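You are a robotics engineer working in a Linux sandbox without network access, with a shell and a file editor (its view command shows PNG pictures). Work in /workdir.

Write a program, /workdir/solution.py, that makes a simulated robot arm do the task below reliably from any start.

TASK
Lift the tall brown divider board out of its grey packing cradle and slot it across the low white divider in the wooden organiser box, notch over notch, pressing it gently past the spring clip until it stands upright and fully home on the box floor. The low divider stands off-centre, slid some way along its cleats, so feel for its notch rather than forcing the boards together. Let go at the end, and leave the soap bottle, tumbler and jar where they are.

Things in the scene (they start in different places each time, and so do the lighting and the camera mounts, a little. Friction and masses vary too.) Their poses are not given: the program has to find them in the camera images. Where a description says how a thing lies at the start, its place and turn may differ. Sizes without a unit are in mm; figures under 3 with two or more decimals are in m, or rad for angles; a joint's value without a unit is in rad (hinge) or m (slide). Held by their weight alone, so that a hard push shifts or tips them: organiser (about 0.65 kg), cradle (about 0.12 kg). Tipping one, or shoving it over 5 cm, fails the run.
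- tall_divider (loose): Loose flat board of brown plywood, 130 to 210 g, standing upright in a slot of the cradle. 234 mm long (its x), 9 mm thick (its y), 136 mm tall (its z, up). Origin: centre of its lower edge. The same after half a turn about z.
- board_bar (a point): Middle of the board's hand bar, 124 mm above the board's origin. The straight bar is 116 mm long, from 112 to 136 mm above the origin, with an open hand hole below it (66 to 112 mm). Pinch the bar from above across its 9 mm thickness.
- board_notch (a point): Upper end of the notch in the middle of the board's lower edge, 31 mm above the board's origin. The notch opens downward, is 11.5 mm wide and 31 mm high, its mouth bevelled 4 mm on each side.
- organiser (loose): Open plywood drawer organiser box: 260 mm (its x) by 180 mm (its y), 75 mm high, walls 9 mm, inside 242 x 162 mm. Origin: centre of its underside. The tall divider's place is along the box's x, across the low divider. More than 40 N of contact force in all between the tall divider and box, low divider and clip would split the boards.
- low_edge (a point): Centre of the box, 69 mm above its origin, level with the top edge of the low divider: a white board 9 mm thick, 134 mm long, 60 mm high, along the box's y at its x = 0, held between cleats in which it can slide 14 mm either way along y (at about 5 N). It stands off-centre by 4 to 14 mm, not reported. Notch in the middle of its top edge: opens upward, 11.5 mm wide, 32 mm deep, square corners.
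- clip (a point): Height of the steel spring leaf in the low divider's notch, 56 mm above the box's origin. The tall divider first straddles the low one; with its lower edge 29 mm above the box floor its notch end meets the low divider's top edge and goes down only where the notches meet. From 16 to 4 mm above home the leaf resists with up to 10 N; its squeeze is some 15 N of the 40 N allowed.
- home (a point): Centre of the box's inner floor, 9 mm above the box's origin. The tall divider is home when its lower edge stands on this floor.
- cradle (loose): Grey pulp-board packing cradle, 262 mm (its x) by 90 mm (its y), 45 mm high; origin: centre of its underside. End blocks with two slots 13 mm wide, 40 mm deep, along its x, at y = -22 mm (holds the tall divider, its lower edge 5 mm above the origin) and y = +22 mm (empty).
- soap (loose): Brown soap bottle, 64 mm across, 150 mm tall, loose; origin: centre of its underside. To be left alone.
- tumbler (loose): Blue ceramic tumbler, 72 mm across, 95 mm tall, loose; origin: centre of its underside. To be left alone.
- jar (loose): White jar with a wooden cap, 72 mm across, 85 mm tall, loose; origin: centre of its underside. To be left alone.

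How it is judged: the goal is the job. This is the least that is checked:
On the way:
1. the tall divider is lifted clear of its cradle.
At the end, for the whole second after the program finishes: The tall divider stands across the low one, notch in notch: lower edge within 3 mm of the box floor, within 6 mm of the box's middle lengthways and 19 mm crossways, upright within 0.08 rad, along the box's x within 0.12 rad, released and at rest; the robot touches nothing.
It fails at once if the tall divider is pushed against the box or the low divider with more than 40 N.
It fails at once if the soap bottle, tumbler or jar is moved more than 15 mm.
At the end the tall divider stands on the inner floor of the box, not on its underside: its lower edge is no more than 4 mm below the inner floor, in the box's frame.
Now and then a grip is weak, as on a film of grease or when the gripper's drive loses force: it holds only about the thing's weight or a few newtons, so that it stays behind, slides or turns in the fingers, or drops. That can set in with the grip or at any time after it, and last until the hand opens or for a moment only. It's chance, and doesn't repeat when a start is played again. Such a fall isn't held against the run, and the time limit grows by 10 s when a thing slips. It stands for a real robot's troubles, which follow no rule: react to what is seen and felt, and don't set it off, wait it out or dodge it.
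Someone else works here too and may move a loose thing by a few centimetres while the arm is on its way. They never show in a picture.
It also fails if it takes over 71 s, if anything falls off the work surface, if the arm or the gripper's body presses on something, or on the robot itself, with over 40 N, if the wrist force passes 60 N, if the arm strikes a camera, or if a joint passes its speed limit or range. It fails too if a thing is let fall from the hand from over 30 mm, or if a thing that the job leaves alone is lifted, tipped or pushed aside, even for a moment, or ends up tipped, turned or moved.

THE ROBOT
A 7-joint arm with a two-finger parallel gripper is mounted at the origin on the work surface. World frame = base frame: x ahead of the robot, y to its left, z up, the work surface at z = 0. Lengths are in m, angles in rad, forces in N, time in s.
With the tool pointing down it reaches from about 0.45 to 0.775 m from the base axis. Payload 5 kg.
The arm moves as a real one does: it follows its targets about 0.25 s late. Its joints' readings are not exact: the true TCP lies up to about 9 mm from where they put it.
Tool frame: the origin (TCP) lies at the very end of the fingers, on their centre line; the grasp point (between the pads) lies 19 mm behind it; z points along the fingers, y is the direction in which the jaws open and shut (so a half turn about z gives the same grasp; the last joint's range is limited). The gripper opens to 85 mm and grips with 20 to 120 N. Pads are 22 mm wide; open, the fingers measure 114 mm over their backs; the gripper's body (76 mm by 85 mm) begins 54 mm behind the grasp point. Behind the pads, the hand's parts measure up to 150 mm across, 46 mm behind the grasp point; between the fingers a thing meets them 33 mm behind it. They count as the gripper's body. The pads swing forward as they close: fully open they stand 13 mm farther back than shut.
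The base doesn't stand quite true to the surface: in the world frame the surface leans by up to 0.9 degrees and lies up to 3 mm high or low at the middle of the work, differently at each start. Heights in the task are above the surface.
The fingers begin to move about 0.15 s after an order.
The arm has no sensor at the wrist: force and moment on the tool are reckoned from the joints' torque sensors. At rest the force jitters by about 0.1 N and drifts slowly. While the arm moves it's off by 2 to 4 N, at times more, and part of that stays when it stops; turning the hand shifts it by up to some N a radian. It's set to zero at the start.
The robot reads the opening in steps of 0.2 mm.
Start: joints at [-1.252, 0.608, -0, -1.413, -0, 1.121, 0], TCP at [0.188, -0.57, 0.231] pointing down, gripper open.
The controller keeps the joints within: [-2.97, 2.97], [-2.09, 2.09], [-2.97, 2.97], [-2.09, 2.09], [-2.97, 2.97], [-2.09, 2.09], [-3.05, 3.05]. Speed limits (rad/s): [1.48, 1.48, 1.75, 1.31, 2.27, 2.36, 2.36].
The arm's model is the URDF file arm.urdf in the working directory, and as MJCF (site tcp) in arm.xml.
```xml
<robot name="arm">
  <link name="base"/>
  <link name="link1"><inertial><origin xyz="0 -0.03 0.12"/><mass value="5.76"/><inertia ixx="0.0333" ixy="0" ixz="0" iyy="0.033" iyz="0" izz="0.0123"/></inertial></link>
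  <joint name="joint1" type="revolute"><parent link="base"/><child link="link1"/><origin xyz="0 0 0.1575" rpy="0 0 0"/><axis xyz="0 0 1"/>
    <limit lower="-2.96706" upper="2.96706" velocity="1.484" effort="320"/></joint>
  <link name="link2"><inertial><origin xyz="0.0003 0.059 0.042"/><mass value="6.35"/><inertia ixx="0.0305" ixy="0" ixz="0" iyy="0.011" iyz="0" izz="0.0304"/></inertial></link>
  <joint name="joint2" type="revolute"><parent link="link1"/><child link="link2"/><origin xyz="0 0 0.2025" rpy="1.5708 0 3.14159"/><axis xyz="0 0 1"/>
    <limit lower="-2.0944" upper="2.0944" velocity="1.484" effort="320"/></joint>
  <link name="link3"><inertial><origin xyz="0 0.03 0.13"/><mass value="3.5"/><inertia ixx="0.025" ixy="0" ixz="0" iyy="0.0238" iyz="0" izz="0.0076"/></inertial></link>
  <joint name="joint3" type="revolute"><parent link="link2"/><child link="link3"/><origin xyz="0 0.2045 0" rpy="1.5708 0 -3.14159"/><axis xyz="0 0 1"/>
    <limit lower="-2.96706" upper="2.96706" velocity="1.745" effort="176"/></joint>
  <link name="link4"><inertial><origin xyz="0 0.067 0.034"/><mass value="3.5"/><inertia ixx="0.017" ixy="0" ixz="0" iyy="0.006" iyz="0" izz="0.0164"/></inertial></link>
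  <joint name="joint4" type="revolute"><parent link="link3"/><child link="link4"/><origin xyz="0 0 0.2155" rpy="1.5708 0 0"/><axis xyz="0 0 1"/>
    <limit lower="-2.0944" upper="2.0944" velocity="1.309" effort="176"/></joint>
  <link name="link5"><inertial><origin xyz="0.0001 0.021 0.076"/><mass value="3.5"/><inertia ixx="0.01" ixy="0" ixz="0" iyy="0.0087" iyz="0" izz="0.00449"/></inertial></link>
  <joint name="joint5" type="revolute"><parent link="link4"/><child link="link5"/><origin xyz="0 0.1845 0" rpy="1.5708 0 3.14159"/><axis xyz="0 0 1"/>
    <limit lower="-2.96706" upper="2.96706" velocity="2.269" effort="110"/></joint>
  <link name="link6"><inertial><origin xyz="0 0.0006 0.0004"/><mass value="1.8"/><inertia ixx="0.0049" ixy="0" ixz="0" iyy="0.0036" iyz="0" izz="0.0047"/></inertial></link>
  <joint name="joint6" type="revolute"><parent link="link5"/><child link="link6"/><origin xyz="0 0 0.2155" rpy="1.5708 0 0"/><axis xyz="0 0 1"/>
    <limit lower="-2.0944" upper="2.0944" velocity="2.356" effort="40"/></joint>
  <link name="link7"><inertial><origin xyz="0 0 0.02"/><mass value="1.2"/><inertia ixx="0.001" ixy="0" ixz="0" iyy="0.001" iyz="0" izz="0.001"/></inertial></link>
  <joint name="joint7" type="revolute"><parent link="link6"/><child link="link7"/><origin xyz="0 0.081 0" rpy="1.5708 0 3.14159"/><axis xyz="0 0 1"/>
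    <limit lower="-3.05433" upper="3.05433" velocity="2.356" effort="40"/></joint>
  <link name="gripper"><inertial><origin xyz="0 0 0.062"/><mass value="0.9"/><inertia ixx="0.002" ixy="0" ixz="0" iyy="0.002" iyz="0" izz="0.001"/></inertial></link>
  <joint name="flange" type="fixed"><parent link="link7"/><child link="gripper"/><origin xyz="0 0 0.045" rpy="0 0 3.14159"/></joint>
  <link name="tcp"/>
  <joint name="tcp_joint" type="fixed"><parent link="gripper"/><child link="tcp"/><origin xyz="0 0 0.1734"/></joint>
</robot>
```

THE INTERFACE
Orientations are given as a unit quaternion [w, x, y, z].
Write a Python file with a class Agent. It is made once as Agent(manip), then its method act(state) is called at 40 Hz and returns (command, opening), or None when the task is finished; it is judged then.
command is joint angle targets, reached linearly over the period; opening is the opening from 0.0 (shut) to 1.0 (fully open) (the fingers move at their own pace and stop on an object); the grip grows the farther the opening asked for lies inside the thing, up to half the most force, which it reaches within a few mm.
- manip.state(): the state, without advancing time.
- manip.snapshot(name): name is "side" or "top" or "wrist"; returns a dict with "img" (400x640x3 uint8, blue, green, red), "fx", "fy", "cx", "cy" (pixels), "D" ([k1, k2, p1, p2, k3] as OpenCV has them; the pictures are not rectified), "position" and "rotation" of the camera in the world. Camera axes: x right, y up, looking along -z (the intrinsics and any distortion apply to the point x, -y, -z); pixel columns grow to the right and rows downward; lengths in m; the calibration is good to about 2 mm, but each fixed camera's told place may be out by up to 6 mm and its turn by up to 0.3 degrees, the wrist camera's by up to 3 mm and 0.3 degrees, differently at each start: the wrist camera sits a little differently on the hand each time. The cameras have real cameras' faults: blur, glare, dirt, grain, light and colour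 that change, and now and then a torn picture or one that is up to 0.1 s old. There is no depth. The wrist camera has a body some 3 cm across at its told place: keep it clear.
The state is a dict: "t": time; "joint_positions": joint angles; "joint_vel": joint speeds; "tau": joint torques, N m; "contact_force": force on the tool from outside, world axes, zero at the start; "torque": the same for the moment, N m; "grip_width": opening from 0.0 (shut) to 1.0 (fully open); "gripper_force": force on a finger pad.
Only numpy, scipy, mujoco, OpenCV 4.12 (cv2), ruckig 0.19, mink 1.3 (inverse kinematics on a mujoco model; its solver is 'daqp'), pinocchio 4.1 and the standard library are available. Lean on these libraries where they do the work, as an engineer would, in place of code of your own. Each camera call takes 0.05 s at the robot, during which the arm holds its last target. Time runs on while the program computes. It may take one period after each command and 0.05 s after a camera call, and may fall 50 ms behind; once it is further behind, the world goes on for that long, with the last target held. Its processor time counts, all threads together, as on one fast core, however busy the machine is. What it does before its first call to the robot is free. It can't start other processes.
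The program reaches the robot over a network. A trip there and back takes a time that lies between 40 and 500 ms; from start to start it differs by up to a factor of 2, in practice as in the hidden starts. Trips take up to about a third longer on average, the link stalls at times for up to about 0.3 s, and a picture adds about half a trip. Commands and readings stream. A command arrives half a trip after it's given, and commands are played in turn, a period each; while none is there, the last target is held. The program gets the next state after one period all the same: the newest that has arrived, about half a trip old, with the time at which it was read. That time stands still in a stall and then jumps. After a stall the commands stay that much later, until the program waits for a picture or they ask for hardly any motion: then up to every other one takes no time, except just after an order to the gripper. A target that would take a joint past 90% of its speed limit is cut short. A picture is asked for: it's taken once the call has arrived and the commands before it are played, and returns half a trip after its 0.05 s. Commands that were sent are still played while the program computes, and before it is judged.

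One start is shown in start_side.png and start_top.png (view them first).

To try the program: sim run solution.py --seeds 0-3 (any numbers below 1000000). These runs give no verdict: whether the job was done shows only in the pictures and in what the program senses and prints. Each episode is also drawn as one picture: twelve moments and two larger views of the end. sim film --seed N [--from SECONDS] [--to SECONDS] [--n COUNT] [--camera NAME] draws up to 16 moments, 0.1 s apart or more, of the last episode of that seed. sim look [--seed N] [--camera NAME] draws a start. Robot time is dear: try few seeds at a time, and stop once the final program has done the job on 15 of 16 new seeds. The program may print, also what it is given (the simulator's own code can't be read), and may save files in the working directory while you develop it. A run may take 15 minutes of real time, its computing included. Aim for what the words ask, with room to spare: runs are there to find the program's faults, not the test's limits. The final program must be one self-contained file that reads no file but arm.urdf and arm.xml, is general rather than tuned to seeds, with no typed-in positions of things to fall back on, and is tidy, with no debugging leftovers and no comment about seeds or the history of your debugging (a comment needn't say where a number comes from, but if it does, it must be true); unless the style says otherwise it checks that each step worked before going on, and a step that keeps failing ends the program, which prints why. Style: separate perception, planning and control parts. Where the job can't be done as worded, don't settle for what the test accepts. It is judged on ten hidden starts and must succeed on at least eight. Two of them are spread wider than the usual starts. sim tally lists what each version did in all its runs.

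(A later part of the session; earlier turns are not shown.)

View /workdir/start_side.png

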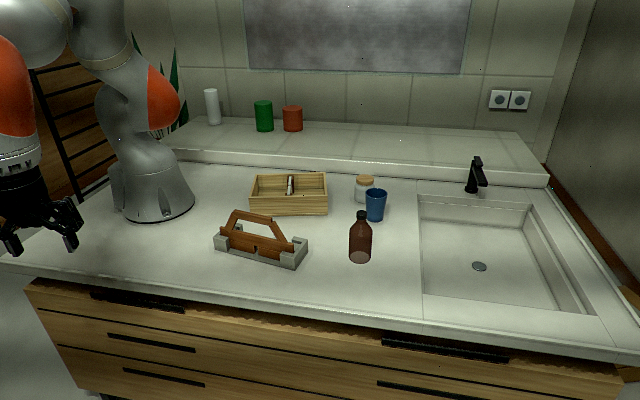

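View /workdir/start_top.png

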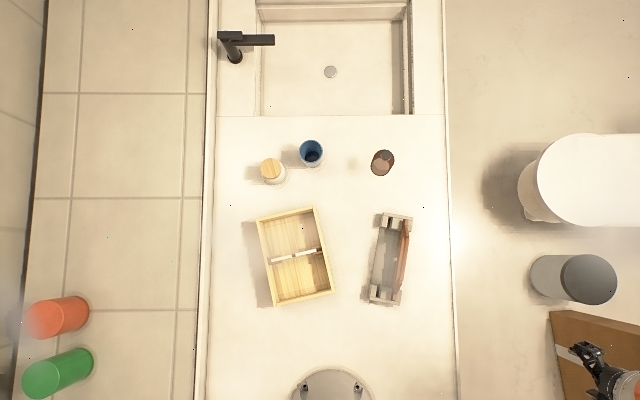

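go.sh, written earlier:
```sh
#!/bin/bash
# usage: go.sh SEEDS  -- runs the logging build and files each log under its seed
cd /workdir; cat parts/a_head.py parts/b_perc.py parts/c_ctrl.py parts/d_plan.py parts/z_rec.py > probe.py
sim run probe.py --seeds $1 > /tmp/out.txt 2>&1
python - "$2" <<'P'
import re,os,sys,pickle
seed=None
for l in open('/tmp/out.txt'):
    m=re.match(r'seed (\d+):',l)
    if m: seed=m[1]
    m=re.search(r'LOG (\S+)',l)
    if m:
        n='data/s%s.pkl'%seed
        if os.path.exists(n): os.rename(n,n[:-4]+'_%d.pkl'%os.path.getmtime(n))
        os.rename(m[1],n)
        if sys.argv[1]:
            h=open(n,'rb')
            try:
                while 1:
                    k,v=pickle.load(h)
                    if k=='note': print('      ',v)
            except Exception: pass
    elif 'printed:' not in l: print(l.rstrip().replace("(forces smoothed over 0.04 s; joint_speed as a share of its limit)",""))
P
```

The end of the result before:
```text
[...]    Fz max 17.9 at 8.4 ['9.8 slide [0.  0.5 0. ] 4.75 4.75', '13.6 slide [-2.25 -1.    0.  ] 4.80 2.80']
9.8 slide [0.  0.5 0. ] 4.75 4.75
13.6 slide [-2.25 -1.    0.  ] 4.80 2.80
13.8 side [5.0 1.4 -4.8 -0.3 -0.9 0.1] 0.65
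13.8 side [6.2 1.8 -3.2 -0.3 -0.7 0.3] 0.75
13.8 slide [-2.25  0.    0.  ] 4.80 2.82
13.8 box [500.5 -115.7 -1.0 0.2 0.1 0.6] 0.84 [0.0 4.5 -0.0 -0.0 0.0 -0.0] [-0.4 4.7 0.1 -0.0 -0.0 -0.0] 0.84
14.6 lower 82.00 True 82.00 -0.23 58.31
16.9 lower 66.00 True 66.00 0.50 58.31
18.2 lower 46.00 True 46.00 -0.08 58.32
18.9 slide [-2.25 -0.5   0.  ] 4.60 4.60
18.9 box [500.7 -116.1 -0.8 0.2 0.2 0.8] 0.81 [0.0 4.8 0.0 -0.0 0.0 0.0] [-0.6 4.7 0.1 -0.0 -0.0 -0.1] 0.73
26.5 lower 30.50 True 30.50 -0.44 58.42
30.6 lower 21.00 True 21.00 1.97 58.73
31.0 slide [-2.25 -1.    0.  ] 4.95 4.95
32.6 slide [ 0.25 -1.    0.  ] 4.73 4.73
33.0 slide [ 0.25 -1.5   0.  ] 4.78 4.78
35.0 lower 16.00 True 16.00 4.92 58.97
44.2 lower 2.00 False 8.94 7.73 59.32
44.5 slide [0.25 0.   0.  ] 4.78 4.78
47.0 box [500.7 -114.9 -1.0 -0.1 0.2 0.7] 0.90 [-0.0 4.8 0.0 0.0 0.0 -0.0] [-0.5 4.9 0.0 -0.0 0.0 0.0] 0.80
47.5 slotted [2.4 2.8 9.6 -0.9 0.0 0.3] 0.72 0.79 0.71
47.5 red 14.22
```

```bash
cd /workdir; cat > inj/pitch.py <<'E'
# pitches the board before the last press, so that one end meets the floor first
_p=Job.press_home;_n=[]
def press_home(self):
    if not _n:
        _n.append(1); H=self.hold.pose
        yield from self.arm.move(self.arm.target@H@shift(z=.04)@pose(rotvec=(0,.04,0))@shift(z=-.04)@inv(H),speed=.005)
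        self.doubt=UNSURE
    return (yield from _p(self))
Job.press_home=press_home
E
F='grep -v -e red -e held -e packed -e spot -e drawn -e slide'; INJ=pitch ./go.sh 23 v | $F
```

```text
seed 23: ran (52.06 s, 1.94 s of it while the program computed)
  peaks : {'wrist_N': 10.57, 'joint_speed': 0.74}; upsets: ['organiser was moved 27 mm at 2.2 s']
       3.2 box [526.3 113.4 0.6 -0.3 0.2 -20.6] 0.92 [0.0 8.7 0.0 0.0 0.0 -0.0] [-0.3 8.7 0.0 0.0 0.0 0.0] 0.69
       14.3 box [526.6 113.1 1.1 -0.4 0.2 -20.6] 0.93 [0.0 8.5 0.0 -0.0 0.0 0.0] [-0.5 8.7 0.0 0.0 0.0 0.0] 0.80
       15.0 lower 79.00 True 79.00 -0.03 58.40
       16.8 lower 66.00 True 66.00 -0.56 58.40
       18.5 lower 43.00 True 43.00 0.25 58.39
       19.1 box [526.6 112.8 1.3 -0.5 0.2 -20.5] 0.93 [-0.0 8.5 -0.0 0.0 0.0 0.0] [-0.3 8.8 0.1 -0.0 -0.0 -0.0] 0.72
       23.7 lower 33.50 True 33.50 0.60 58.40
       27.7 lower 21.00 True 21.00 4.48 58.96
       31.1 lower 16.00 True 16.00 5.65 59.17
       35.0 lower 2.00 False 13.87 10.26 59.95
       37.9 box [526.4 113.7 1.2 -0.4 0.3 -20.5] 0.93 [0.0 8.7 0.0 0.0 0.0 -0.0] [0.0 8.7 0.0 -0.0 0.0 -0.0] 0.71
       38.3 slotted [-1.7 6.3 13.0 -1.1 1.8 -0.3] 0.67 0.75 0.68
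       47.3 lower 2.00 False 9.47 9.30 60.88
       50.1 box [526.7 114.6 1.1 -0.4 0.3 -20.6] 0.93 [-0.0 8.7 0.0 0.0 0.0 0.0] [-0.0 8.3 0.0 -0.0 0.0 -0.0] 0.75
       50.6 slotted [-1.0 6.6 8.1 -0.8 0.7 0.0] 0.80 0.77 0.63
    38.3 s: the board is seen 4.0 mm above the floor, -1.7 mm off the middle lengthways, leaning 0.019 rad, pitched 0.031 rad
    38.3 s: the board stands in the notch but isn't home; taking it again
    50.6 s: the board is seen -0.9 mm above the floor, -1.0 mm off the middle lengthways, leaning 0.014 rad, pitched 0.013 rad
    50.6 s: done: the tall divider stands home in the box
1 run
```

```bash
cd /workdir; cat > build.sh <<'E'
cat parts/a_head.py parts/b_perc.py parts/c_ctrl.py parts/d_plan.py | grep -v '^ *trace(' > solution.py
E
sh build.sh; awk 'length>120{print FILENAME":"FNR}' solution.py; cat solution.py | head -480
```

```text
solution.py:345
solution.py:854
"""Lift the tall divider out of its cradle and slot it across the low divider in the organiser.

Parts: geometry (models of the things), perception (finds them in pictures), control (streams arm
motions, guarded by force) and planning (the steps of the job and their checks).
Poses are 4x4 matrices; lengths are in m unless a name or comment says mm.
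"""
import itertools
from collections import deque
from dataclasses import dataclass

import cv2
import mink
import mujoco
import numpy as np
import ruckig
from scipy.optimize import least_squares
from scipy.spatial.transform import Rotation

cv2.setNumThreads(1)

MM = 1e-3
PERIOD = 0.025


# ------------------------------------------------------------------------------------- geometry

def pose(xyz=(0, 0, 0), rotvec=(0, 0, 0)):
    T = np.eye(4)
    T[:3, :3] = Rotation.from_rotvec(rotvec).as_matrix()
    T[:3, 3] = xyz
    return T


def shift(x=0.0, y=0.0, z=0.0):
    return pose((x, y, z))


def level(xyz, yaw):
    return pose(xyz, (0, 0, yaw))


def inv(T):
    return np.linalg.inv(T)


def apply(T, points):
    return points @ T[:3, :3].T + T[:3, 3]


def yaw_of(T):
    return np.arctan2(T[1, 0], T[0, 0])


def turn_of(T):
    return Rotation.from_matrix(T[:3, :3]).as_rotvec()


def block(x, y, z):
    """A solid (pose, half sizes) from its extents in mm."""
    extents = np.sort([x, y, z], axis=1) * MM
    return pose(extents.mean(axis=1)), np.ptp(extents, axis=1) / 2


def placed(T, solids):
    return [(T @ frame, half) for frame, half in solids]


def inside(solids, points):
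    return np.any([(np.abs(apply(inv(frame), points)) < half).all(axis=1) for frame, half in solids], axis=0)


def hidden(solids, eye, points):
    """Which points have a solid between them and the eye."""
    result = np.zeros(len(points), bool)
    for frame, half in solids:
        local = inv(frame)
        start = apply(local, eye)
        rays = apply(local, points) - start + 1e-12
        core = half - 0.1 * MM
        a, b = (-core - start) / rays, (core - start) / rays
        enter, leave = np.minimum(a, b).max(axis=1), np.maximum(a, b).min(axis=1)
        result |= (enter < leave) & (enter < 1) & (leave > 0)
    return result


class Shape:
    """A union of blocks, with sample points and directions along its outward edges."""

    def __init__(self, solids, spacing):
        self.solids = solids
        corners = list(itertools.product((-1, 1), repeat=2))
        points, tangents = [], []
        for (frame, half), axis, signs in itertools.product(solids, range(3), corners):
            across = [i for i in range(3) if i != axis]
            count = max(3, int(2 * half[axis] / spacing))
            local = np.zeros((count, 3))
            local[:, axis] = half[axis] * ((2 * np.arange(count) + 1) / count - 1)
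            local[:, across] = half[across] * signs
            edge = apply(frame, local)
            filled = sum(inside(solids, edge + frame[:3, across] @ c * 0.3 * MM).astype(int) for c in corners)
            points += list(edge[filled == 1])
            tangents += [frame[:3, axis]] * np.count_nonzero(filled == 1)
        self.points, self.tangents = np.array(points), np.array(tangents)


SIDES = (-1, 1)
SHEET = (-4.5, 4.5)
BOARD = Shape(
    [block((-117, 117), SHEET, (31, 66)), block((-58, 58), SHEET, (112, 136))]
    + [block((5.75 * s, 117 * s), SHEET, (0, 31)) for s in SIDES]
    + [(pose((75.7 * s * MM, 0, 91 * MM), (0, -0.52 * s, 0)), np.array([11, 4.5, 38]) * MM) for s in SIDES],
    5 * MM)
BAR = shift(z=124 * MM)     # the middle of the hand bar in the board's frame
BOX = Shape(
    [block((-130, 130), (-90, 90), (0, 9))]
    + [block((-130, 130), (81 * s, 90 * s), (9, 75)) for s in SIDES]
    + [block((121 * s, 130 * s), (-81, 81), (9, 75)) for s in SIDES],
    6 * MM)
CRADLE_SOLIDS = (
    [block((-131, 131), (-45, 45), (0, 5))]
    + [block((120 * s, 131 * s), (-45, 45), (5, 45)) for s in SIDES]
    + [block((83 * s, 120 * s), y, (5, 45)) for s in SIDES for y in ((-45, -28.5), (-15.5, 15.5), (28.5, 45))])
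CRADLE_IN_BOARD = shift(0, 22 * MM, -5 * MM)
PACKED_BOARD = Shape(BOARD.solids + placed(CRADLE_IN_BOARD, CRADLE_SOLIDS), 6 * MM)
LOW_DIVIDER = Shape(
    [block(SHEET, (-67, 67), (9, 37))] + [block(SHEET, (5.75 * s, 67 * s), (37, 69)) for s in SIDES],
    4 * MM)


def hand_solids(opening):
    """A generous outline of the gripper in the tool frame, for what it hides from the cameras."""
    gap, tip = 42.5 * opening, -13 * opening ** 2
    return ([block((-30, 30), (-75, 75), (-160, -96))]
            + [block((-14, 14), (s * (gap - 1), s * (gap + 14)), (-50, tip + 3)) for s in SIDES]
            + [block((-19, 19), (s * (gap + 2), s * (gap + 45)), (-96, tip - 35)) for s in SIDES])


# ----------------------------------------------------------------------------------- perception

class View:
    """One picture with its calibration. `blockers` are solids known to stand in the way."""

    def __init__(self, shot, tool, blockers):
        self.image = shot["img"]
        self.focal = np.array([shot["fx"], shot["fy"]])
        self.centre = np.array([shot["cx"], shot["cy"]])
        self.distortion = shot["D"]
        self.eye = np.array(shot["position"])
        self.axes = Rotation.from_quat(shot["rotation"], scalar_first=True).as_matrix() * [1, -1, -1]
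        self.tool, self.blockers = tool, blockers
        smooth = cv2.GaussianBlur(self.image.astype(np.float32) / 255, (0, 0), 0.7)
        self.lab = cv2.cvtColor(smooth, cv2.COLOR_BGR2Lab) * np.float32([1, 2, 1.5])
        self.slopes = [cv2.Sobel(self.lab, cv2.CV_32F, *d, scale=1 / 8) for d in ((1, 0), (0, 1))]
        # The colour slope at which an edge counts half, set by the picture's own contrast.
        self.faint = float(np.clip(np.percentile(np.linalg.norm(self.slopes[0][:230:3], axis=2), 90), 1.0, 2.5))
        self._edges = {}

    def project(self, points):
        local = (points - self.eye) @ self.axes
        depth = np.maximum(local[..., 2], 0.01)
        x, y = local[..., 0] / depth, local[..., 1] / depth
        if np.any(self.distortion):
            k1, k2, p1, p2, k3 = self.distortion
            r2 = np.minimum(x * x + y * y, 1.5)
            gain = 1 + r2 * (k1 + r2 * (k2 + r2 * k3))
            x, y = (x * gain + 2 * p1 * x * y + p2 * (r2 + 2 * x * x),
                    y * gain + 2 * p2 * x * y + p1 * (r2 + 2 * y * y))
        return np.stack([x, y], axis=-1) * self.focal + self.centre

    def shows(self, points, solids=()):
        pixels = self.project(points)
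        framed = ((pixels > 4) & (pixels < np.array(self.image.shape[1::-1]) - 5)).all(axis=1)
        return framed & ~hidden([*self.blockers, *solids], self.eye, points)

    def edge_field(self, blur):
        """Edge strength (saturating at 1) times the cosine and sine of twice the edge normal's angle."""
        if blur not in self._edges:
            gx, gy = self.slopes
            xx, yy, xy = (cv2.transform(p, np.ones((1, 3))) for p in (gx * gx, gy * gy, gx * gy))
            scale = 1 / (xx + yy + (1.2 * self.faint) ** 2)
            self._edges[blur] = cv2.GaussianBlur(cv2.merge([(xx - yy) * scale, 2 * xy * scale]), (0, 0), blur)
        return self._edges[blur]

    def outline(self, shape, T, solids=()):
        """The shape's edge points that can be seen at pose T: model points, pixels, unit normals."""
        world = apply(T, shape.points)
        pixels = self.project(world)
        along = self.project(world + shape.tangents @ T[:3, :3].T * MM) - pixels
        length = np.linalg.norm(along, axis=1)
        pixels_per_mm = self.focal[0] * MM / np.linalg.norm(world - self.eye, axis=1)
        seen = self.shows(world, [*solids, *placed(T, shape.solids)]) & (length > 0.35 * pixels_per_mm)
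        normals = along[seen, ::-1] * [1, -1] / length[seen, None]
        return shape.points[seen], pixels[seen], normals


def sample(image, pixels):
    """Bilinear values at a 2-D array of pixel positions."""
    return cv2.remap(image, pixels.astype(np.float32), None, cv2.INTER_LINEAR, borderMode=cv2.BORDER_REPLICATE)


def span(reach, step):
    count = int(round(reach / step))
    return np.arange(-count, count + 1) * step


def edge_scores(view, shape, T, offsets, turns, blur, solids=()):
    """How well the shape's edges match the picture, from 0 to 1, for each turn and offset from T."""
    points, _, normals = view.outline(shape, T, solids)
    if len(points) < 10:
        return np.zeros((len(turns), len(offsets)))
    pick = np.unique(np.linspace(0, len(points) - 1, 160).astype(int))
    points, (nx, ny) = points[pick], normals[pick].T
    upright = np.abs(nx) > np.abs(ny)       # edges of either direction count about equally, however few they are
    weights = 1 / (np.where(upright, upright.sum(), (~upright).sum()) + 20)
    wanted = np.stack([nx * nx - ny * ny, 2 * nx * ny], axis=1) * (weights / weights.sum())[:, None]
    steps = (offsets @ T[:3, :3].T)[:, None]
    pixels = (view.project(apply(T @ pose(rotvec=turn), points) + steps) for turn in turns)
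    return np.array([np.einsum("opc,pc->o", sample(view.edge_field(blur), p), wanted) for p in pixels])


def search_edges(view, shape, T, axes, blur, solids=(), keep=1):
    """The `keep` best distinct (score, pose) on a grid of moves (x, y, z, rx, ry, rz) from T."""
    offsets, turns = (np.array(list(itertools.product(*a)), float) for a in (axes[:3], axes[3:]))
    scores = edge_scores(view, shape, T, offsets, turns, blur, solids)
    found = []
    for _ in range(keep):
        turn, offset = np.unravel_index(scores.argmax(), scores.shape)
        found.append((scores[turn, offset], T @ pose(offsets[offset], turns[turn])))
        scores[:, np.linalg.norm(offsets - offsets[offset], axis=1) < 7 * MM] = -np.inf
    return found


def search_standing(view, shape, guesses, solids=()):
    """The best pose of a thing standing on the surface, some centimetres around any of the guesses."""
    coarse = [span(56 * MM, 4 * MM), span(56 * MM, 4 * MM), [0], [0], [0], span(0.28, 0.04)]
    fine = [span(4.5 * MM, 1.5 * MM), span(4.5 * MM, 1.5 * MM), span(10 * MM, 5 * MM), [0], [0], span(0.028, 0.014)]
    rough = [T for guess in guesses for _, T in search_edges(view, shape, guess, coarse, 2.0, solids, keep=3)]
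    return max((search_edges(view, shape, T, fine, 0.8, solids)[0] for T in rough), key=lambda found: found[0])[1]


def nearest_edges(view, pixels, normals, reach):
    """Along each normal, the distance in pixels to the likeliest colour edge, and a weight for it."""
    steps = span(reach + 1, 0.25)
    line = pixels[:, None] + steps[None, :, None] * normals[:, None]
    along = (normals[:, ::-1] * [1, -1])[:, None]
    profile = sum(sample(view.lab, line + k * along) for k in (-1, 0, 1)) / 3
    slope = np.linalg.norm(profile[:, 4:] - profile[:, :-4], axis=2)
    before, middle, after, steps = slope[:, :-2], slope[:, 1:-1], slope[:, 2:], steps[3:-3]
    merit = middle * ((middle > before) & (middle >= after)) * np.exp(-0.5 * (steps / reach) ** 2)
    pick = np.arange(len(pixels)), merit.argmax(axis=1)
    a, b, c = before[pick], middle[pick], after[pick]
    found = merit[pick] > 0
    distance = steps[pick[1]] + found * 0.125 * (c - a) / np.maximum(2 * b - a - c, 1e-6)
    return distance, found * b ** 2 / (b ** 2 + view.faint ** 2)


@dataclass
class Fit:
    pose: np.ndarray
    support: float      # share of the visible model edges that lie on edges in the picture


def refine(view, shape, T, prior, sigma, solids=()):
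    """Fit a shape's edges to the picture from T, held to `prior` with standard deviations `sigma`."""
    start = inv(prior) @ T
    move = np.r_[start[:3, 3], turn_of(start)] / sigma

    def moved(m):
        return prior @ pose((m * sigma)[:3], (m * sigma)[3:])

    for reach in (3.0, 2.0, 1.5, 1.5):
        points, pixels, normals = view.outline(shape, moved(move), solids)
        if len(points) < 10:
            return Fit(T, 0.0)
        distance, weight = nearest_edges(view, pixels, normals, reach)
        targets = pixels + distance[:, None] * normals

        def residuals(step):
            m = move + step
            miss = ((view.project(apply(moved(m), points)) - targets) * normals).sum(axis=1) / (0.25 * reach)
            return np.r_[np.sign(miss) * np.sqrt(weight * np.log1p(miss ** 2)), m]

        move = move + least_squares(residuals, np.zeros(6), max_nfev=8, xtol=1e-3, ftol=1e-3).x
    return Fit(moved(move), float(np.mean(weight * (np.abs(distance) < 0.8))))


WORK_X, WORK_Y, CELL = (0.25, 0.90), (-0.42, 0.42), 5 * MM


def colour_plan(view, height):
    """The picture laid flat on a level plane: how much redder and yellower each cell is than the surface."""
    grid = np.stack(np.meshgrid(np.arange(*WORK_X, CELL), np.arange(*WORK_Y, CELL), [height]), axis=-1)[:, :, 0]
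    seen = view.shows(grid.reshape(-1, 3)).reshape(grid.shape[:2])
    blue, green, red = cv2.split(np.log(sample(cv2.blur(view.image, (2, 2)), view.project(grid) + 0.5) + 12.0))
    tints = [(tint - np.median(tint[seen])) * seen for tint in (red - green, (red + green) / 2 - blue)]
    return grid, *tints


def best_rectangle(grid, evidence, length, width, rim, allowed):
    """Centre and yaw of the rectangle with most evidence inside it and least in a rim around it."""
    u, v = np.meshgrid(*[span(length / 2 + rim + width / 3, CELL)] * 2)
    best = -np.inf, None, None
    for yaw in np.radians(np.arange(-90, 90, 5)):
        outside = np.maximum(np.abs(u * np.cos(yaw) + v * np.sin(yaw)) - length / 2,
                             np.abs(v * np.cos(yaw) - u * np.sin(yaw)) - width / 2)
        core, ring = outside < 0, (outside > CELL) & (outside < rim)
        kernel = core / core.sum() - ring / ring.sum()
        score = cv2.filter2D(evidence.astype(np.float32), -1, kernel, borderType=cv2.BORDER_CONSTANT) * allowed
        if score.max() > best[0]:
            best = score.max(), grid.reshape(-1, 3)[score.argmax(), :2], yaw
    return best


def spot_box(view):
    """A rough pose of the box from its colour, or None."""
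    grid, _, yellow = colour_plan(view, 55 * MM)
    score, xy, yaw = best_rectangle(grid, np.clip(yellow / 0.2, 0, 1), 0.26, 0.18, 0.035, 1)
    return level((*xy, 0), yaw) if score > 0.2 else None


def spot_board(view, box):
    """A rough pose of the upright board outside the box from its colour, or None."""
    grid, red, _ = colour_plan(view, 75 * MM)
    in_box = (np.abs(apply(inv(box), grid)[..., :2]) < [0.145, 0.105]).all(axis=-1)
    score, xy, yaw = best_rectangle(grid, np.clip(red / 0.25, 0, 1) * ~in_box, 0.23, 0.02, 0.04, ~in_box)
    return level((*xy, 5 * MM), yaw) if score > 0.15 else None


STANDING_SIGMA = np.array([10 * MM, 10 * MM, 10 * MM, 0.008, 0.008, 0.05])
HALF_TURN = level((0, 0, 0), np.pi)


def find_box(view, guess, board=None):
    """Poses of the box and of the low divider (the box's frame slid to under the notch), or None.

    `board` is the tall divider's pose if it hangs in the way.
    """
    solids = [] if board is None else placed(board, [block((-120, 120), (-12, 12), (0, 136))])
    T = search_standing(view, BOX, [guess], solids)
    box = refine(view, BOX, T, T, STANDING_SIGMA, solids)

    slides = span(15 * MM, 0.25 * MM)
    across = np.array([-68.5, -65.5, 65.5, 68.5]) * MM      # just outside and inside the white top edge's ends
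    probes = np.stack(np.broadcast_arrays(0, slides[:, None] + across, 69 * MM), axis=-1)
    lightness = sum(sample(view.lab, view.project(apply(box.pose @ shift(x), probes)))[..., 0] for x in span(2 * MM, MM))
    T = box.pose @ shift(y=slides[np.argmax(lightness @ [-1, 1, 1, -1])])
    low = refine(view, LOW_DIVIDER, T, T, np.array([0.5 * MM, 1 * MM, 0.2 * MM, 1e-3, 1e-3, 1e-3]),
                 [*solids, *placed(box.pose, BOX.solids)])
    return (box.pose, low.pose) if box.support > 0.45 and low.support > 0.35 else None


def looks_brown(view, T):
    """Whether the picture is redder than usual where the top of the board's bar would be."""
    top = apply(T, np.linspace((-50 * MM, 0, 136 * MM), (50 * MM, 0, 136 * MM), 21))
    top = top[view.shows(top)]
    if len(top) < 5:
        return False
    redness = np.median(sample(view.lab, view.project(top)[None])[0, :, 1]) - np.median(view.lab[:230:3, ::3, 1])
    return redness > 5


def find_packed_board(view, guess):
    """The board's pose in its cradle, or None."""
    T = search_standing(view, PACKED_BOARD, [guess, guess @ HALF_TURN])
    packed = refine(view, PACKED_BOARD, T, T, STANDING_SIGMA)
    board = refine(view, BOARD, packed.pose, packed.pose, np.array([2 * MM, 2 * MM, 1 * MM, 0.02, 0.003, 0.02]),
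                   placed(packed.pose @ CRADLE_IN_BOARD, CRADLE_SOLIDS))
    return board.pose if packed.support > 0.35 and board.support > 0.35 and looks_brown(view, board.pose) else None


def find_slotted_board(wrist, side, box, low):
    """The board's pose if it stands in the low divider's notch, however deep, or None.

    The wrist camera shows from above where it stands and how it leans; the side camera its height and pitch.
    """
    def from_above(T, reach):
        solids = placed(box, BOX.solids)
        T = search_edges(wrist, BOARD, T, [[0], span(reach, MM), [0], span(0.15, 0.01), [0], [0]], 0.7, solids)[0][1]
        return refine(wrist, BOARD, T, T, np.array([2 * MM, 2 * MM, 0.1 * MM, 0.02, 1e-4, 0.03]), solids)

    board = from_above(low @ shift(z=12 * MM), 4 * MM).pose
    T = search_edges(side, BOX, box, [span(24 * MM, 1.5 * MM)] * 2 + [[0]] * 4, 0.8)[0][1]
    box_seen = refine(side, BOX, T, T, np.array([5 * MM, 5 * MM, 3 * MM, 0.005, 0.005, 0.01]))
    solids, relative = placed(box_seen.pose, BOX.solids), box_seen.pose @ inv(box)
    axes = [span(4.5 * MM, 1.5 * MM), [0], np.arange(-8, 30) * MM, [0], span(0.06, 0.015), [0]]
    T = search_edges(side, BOARD, relative @ board, axes, 0.6, solids)[0][1]
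    height = refine(side, BOARD, T, T, np.array([2 * MM, 0.1 * MM, 2 * MM, 1e-3, 0.015, 1e-3]), solids)
    if min(box_seen.support, height.support) > 0.35:
        change = inv(relative @ board) @ height.pose
        pitch = turn_of(change)[1]
        board = board @ pose((-pitch * 100 * MM, 0, change[2, 3]), (0, pitch, 0))       # its top stays in place
    fit = from_above(board, 2 * MM)
    return fit.pose if fit.support > 0.45 and looks_brown(wrist, fit.pose) else None


class Hold:
    """Follows the board's pose in the tool frame, by comparing pictures with those taken at the grasp.

    The wrist camera sees the held board edge-on: its sides show where it is crossways, and the steps in
    its top show how it has slid between the pads. The side camera shows how it has turned.
    """

    STEPS = np.array([[117, 0, 66], [103, 0, 66], [66, 0, 129.5], [58, 0, 136]]) * MM
    ROWS = np.arange(8, 232, 0.2)
    PATCH = 16

    def __init__(self, wrist, side, T):
        self.pose = T
        self._centre(wrist)
        self.at_grasp, self.side, self.slide = self.pose, side, np.zeros(3)
        self._learn(wrist)

    def _learn(self, view):
        """Remember how the steps look in the present light."""
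        profile = self._profile(view)
        rows = view.project(apply(view.tool @ self.pose, self.STEPS))[:, 1]
        self.patches = [profile[i - self.PATCH:i + self.PATCH + 1]
                        for i in np.searchsorted(self.ROWS, rows).clip(self.PATCH, len(self.ROWS) - self.PATCH - 1)]

    def _centre(self, view):
        """Fit the board's place and lean across the pads."""
        across = [[0], span(4 * MM, 0.25 * MM), [0], [0], [0], [0]]
        T = search_edges(view, BOARD, view.tool @ self.pose, across, 0.6)[0][1]
        fit = refine(view, BOARD, T, T, np.array([1e-6, 2 * MM, 1e-6, 0.003, 1e-6, 0.004]))
        if fit.support > 0.4:
            self.pose = inv(view.tool) @ fit.pose

    def _profile(self, view):
        """Edge strength across the board's centre line, row by row."""
        pixels = view.project(apply(view.tool @ self.pose, self.STEPS))
        columns = np.polyval(np.polyfit(pixels[:, 1], pixels[:, 0], 1), self.ROWS)[:, None] + span(2, 1)
        line = np.stack(np.broadcast_arrays(columns, self.ROWS[:, None]), axis=-1)
        slope = np.linalg.norm(sample(view.slopes[1], line).mean(axis=1), axis=1)
        return slope / (slope + 2 * view.faint)

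    def _match(self, view, pitches, pull=12):
        """The slide (x, z, pitch) since the grasp that fits best, its score, and the present slide's score."""
        windows = np.lib.stride_tricks.sliding_window_view(np.pad(self._profile(view), self.PATCH), 2 * self.PATCH + 1)
        windows = windows - windows.mean(axis=1, keepdims=True)
        x, z, pitch = np.meshgrid(span(14 * MM, 0.25 * MM), np.arange(-32, 16, 0.5) * MM, pitches, sparse=True)
        bar, score = view.tool @ self.at_grasp @ BAR, 0.0
        for (along, _, up), patch in zip(self.STEPS - BAR[:3, 3], self.patches):
            patch = patch - patch.mean()
            likeness = windows @ patch / (np.linalg.norm(windows, axis=1) * np.linalg.norm(patch) + 0.03)
            u, w = np.broadcast_arrays(x + along * np.cos(pitch) + up * np.sin(pitch),
                                       z - along * np.sin(pitch) + up * np.cos(pitch))
            rows = view.project(u[..., None] * bar[:3, 0] + w[..., None] * bar[:3, 2] + bar[:3, 3])[..., 1]
            score = score + np.interp(rows, self.ROWS, likeness)
        dx, dz, _ = self.slide
        sinkings = (z.ravel() - dz)[:, None] * [0, 0, 1]
        score = score + 3 * edge_scores(view, BOARD, view.tool @ self.pose, sinkings, [(0, 0, 0)], 0.8).reshape(z.shape)
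        score = score - 40 * np.abs(x - dx) - pull * np.abs(z - dz) - 8 * np.abs(pitch - np.mean(pitches))
        unmoved = np.broadcast_to((np.abs(x - dx) < 0.8 * MM) & (np.abs(z - dz) < 1.3 * MM), score.shape)
        best = np.unravel_index(score.argmax(), score.shape)
        slide = np.array([np.broadcast_to(a, score.shape)[best] for a in (x, z, pitch)])
        return slide, score.max(), score[unmoved].max(initial=0)

    def _pitch(self, side):
        """The board's pitch against the hand as the side camera sees it, or None."""
        bar = side.tool @ self.at_grasp @ BAR
        rough = [search_edges(side, BOARD, bar @ pose(rotvec=(0, pitch, 0)) @ inv(BAR),
                              [span(21 * MM, 3 * MM), [0], np.arange(-42, 28, 3) * MM, [0], [0], [0]], 0.8)[0]
                 for pitch in span(0.24, 0.03)]
        T = max(rough, key=lambda found: found[0])[1]
        fit = refine(side, BOARD, T, T, np.array([5 * MM, MM, 5 * MM, 0.005, 0.05, 0.005]))
        return turn_of(inv(bar) @ fit.pose)[1] if fit.support > 0.35 else None

    def has_slid(self, wrist, suspected):
        """Whether the board has moved in the fingers. Unless that is `suspected`, it takes clear evidence."""
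        _, best, unmoved = self._match(wrist, [self.slide[2]])
        slid = best > unmoved + (0.35 if suspected else 0.9)
        if not slid:
            self._centre(wrist)
        if not slid and best < unmoved + 0.05:
            self._learn(wrist)
        return slid

    def measure(self, wrist, side=None):
        """Find the board anew after it has moved in the fingers. Without `side` its pitch is kept."""
        before, now = (self._pitch(self.side), self._pitch(side)) if side else (None, None)
```

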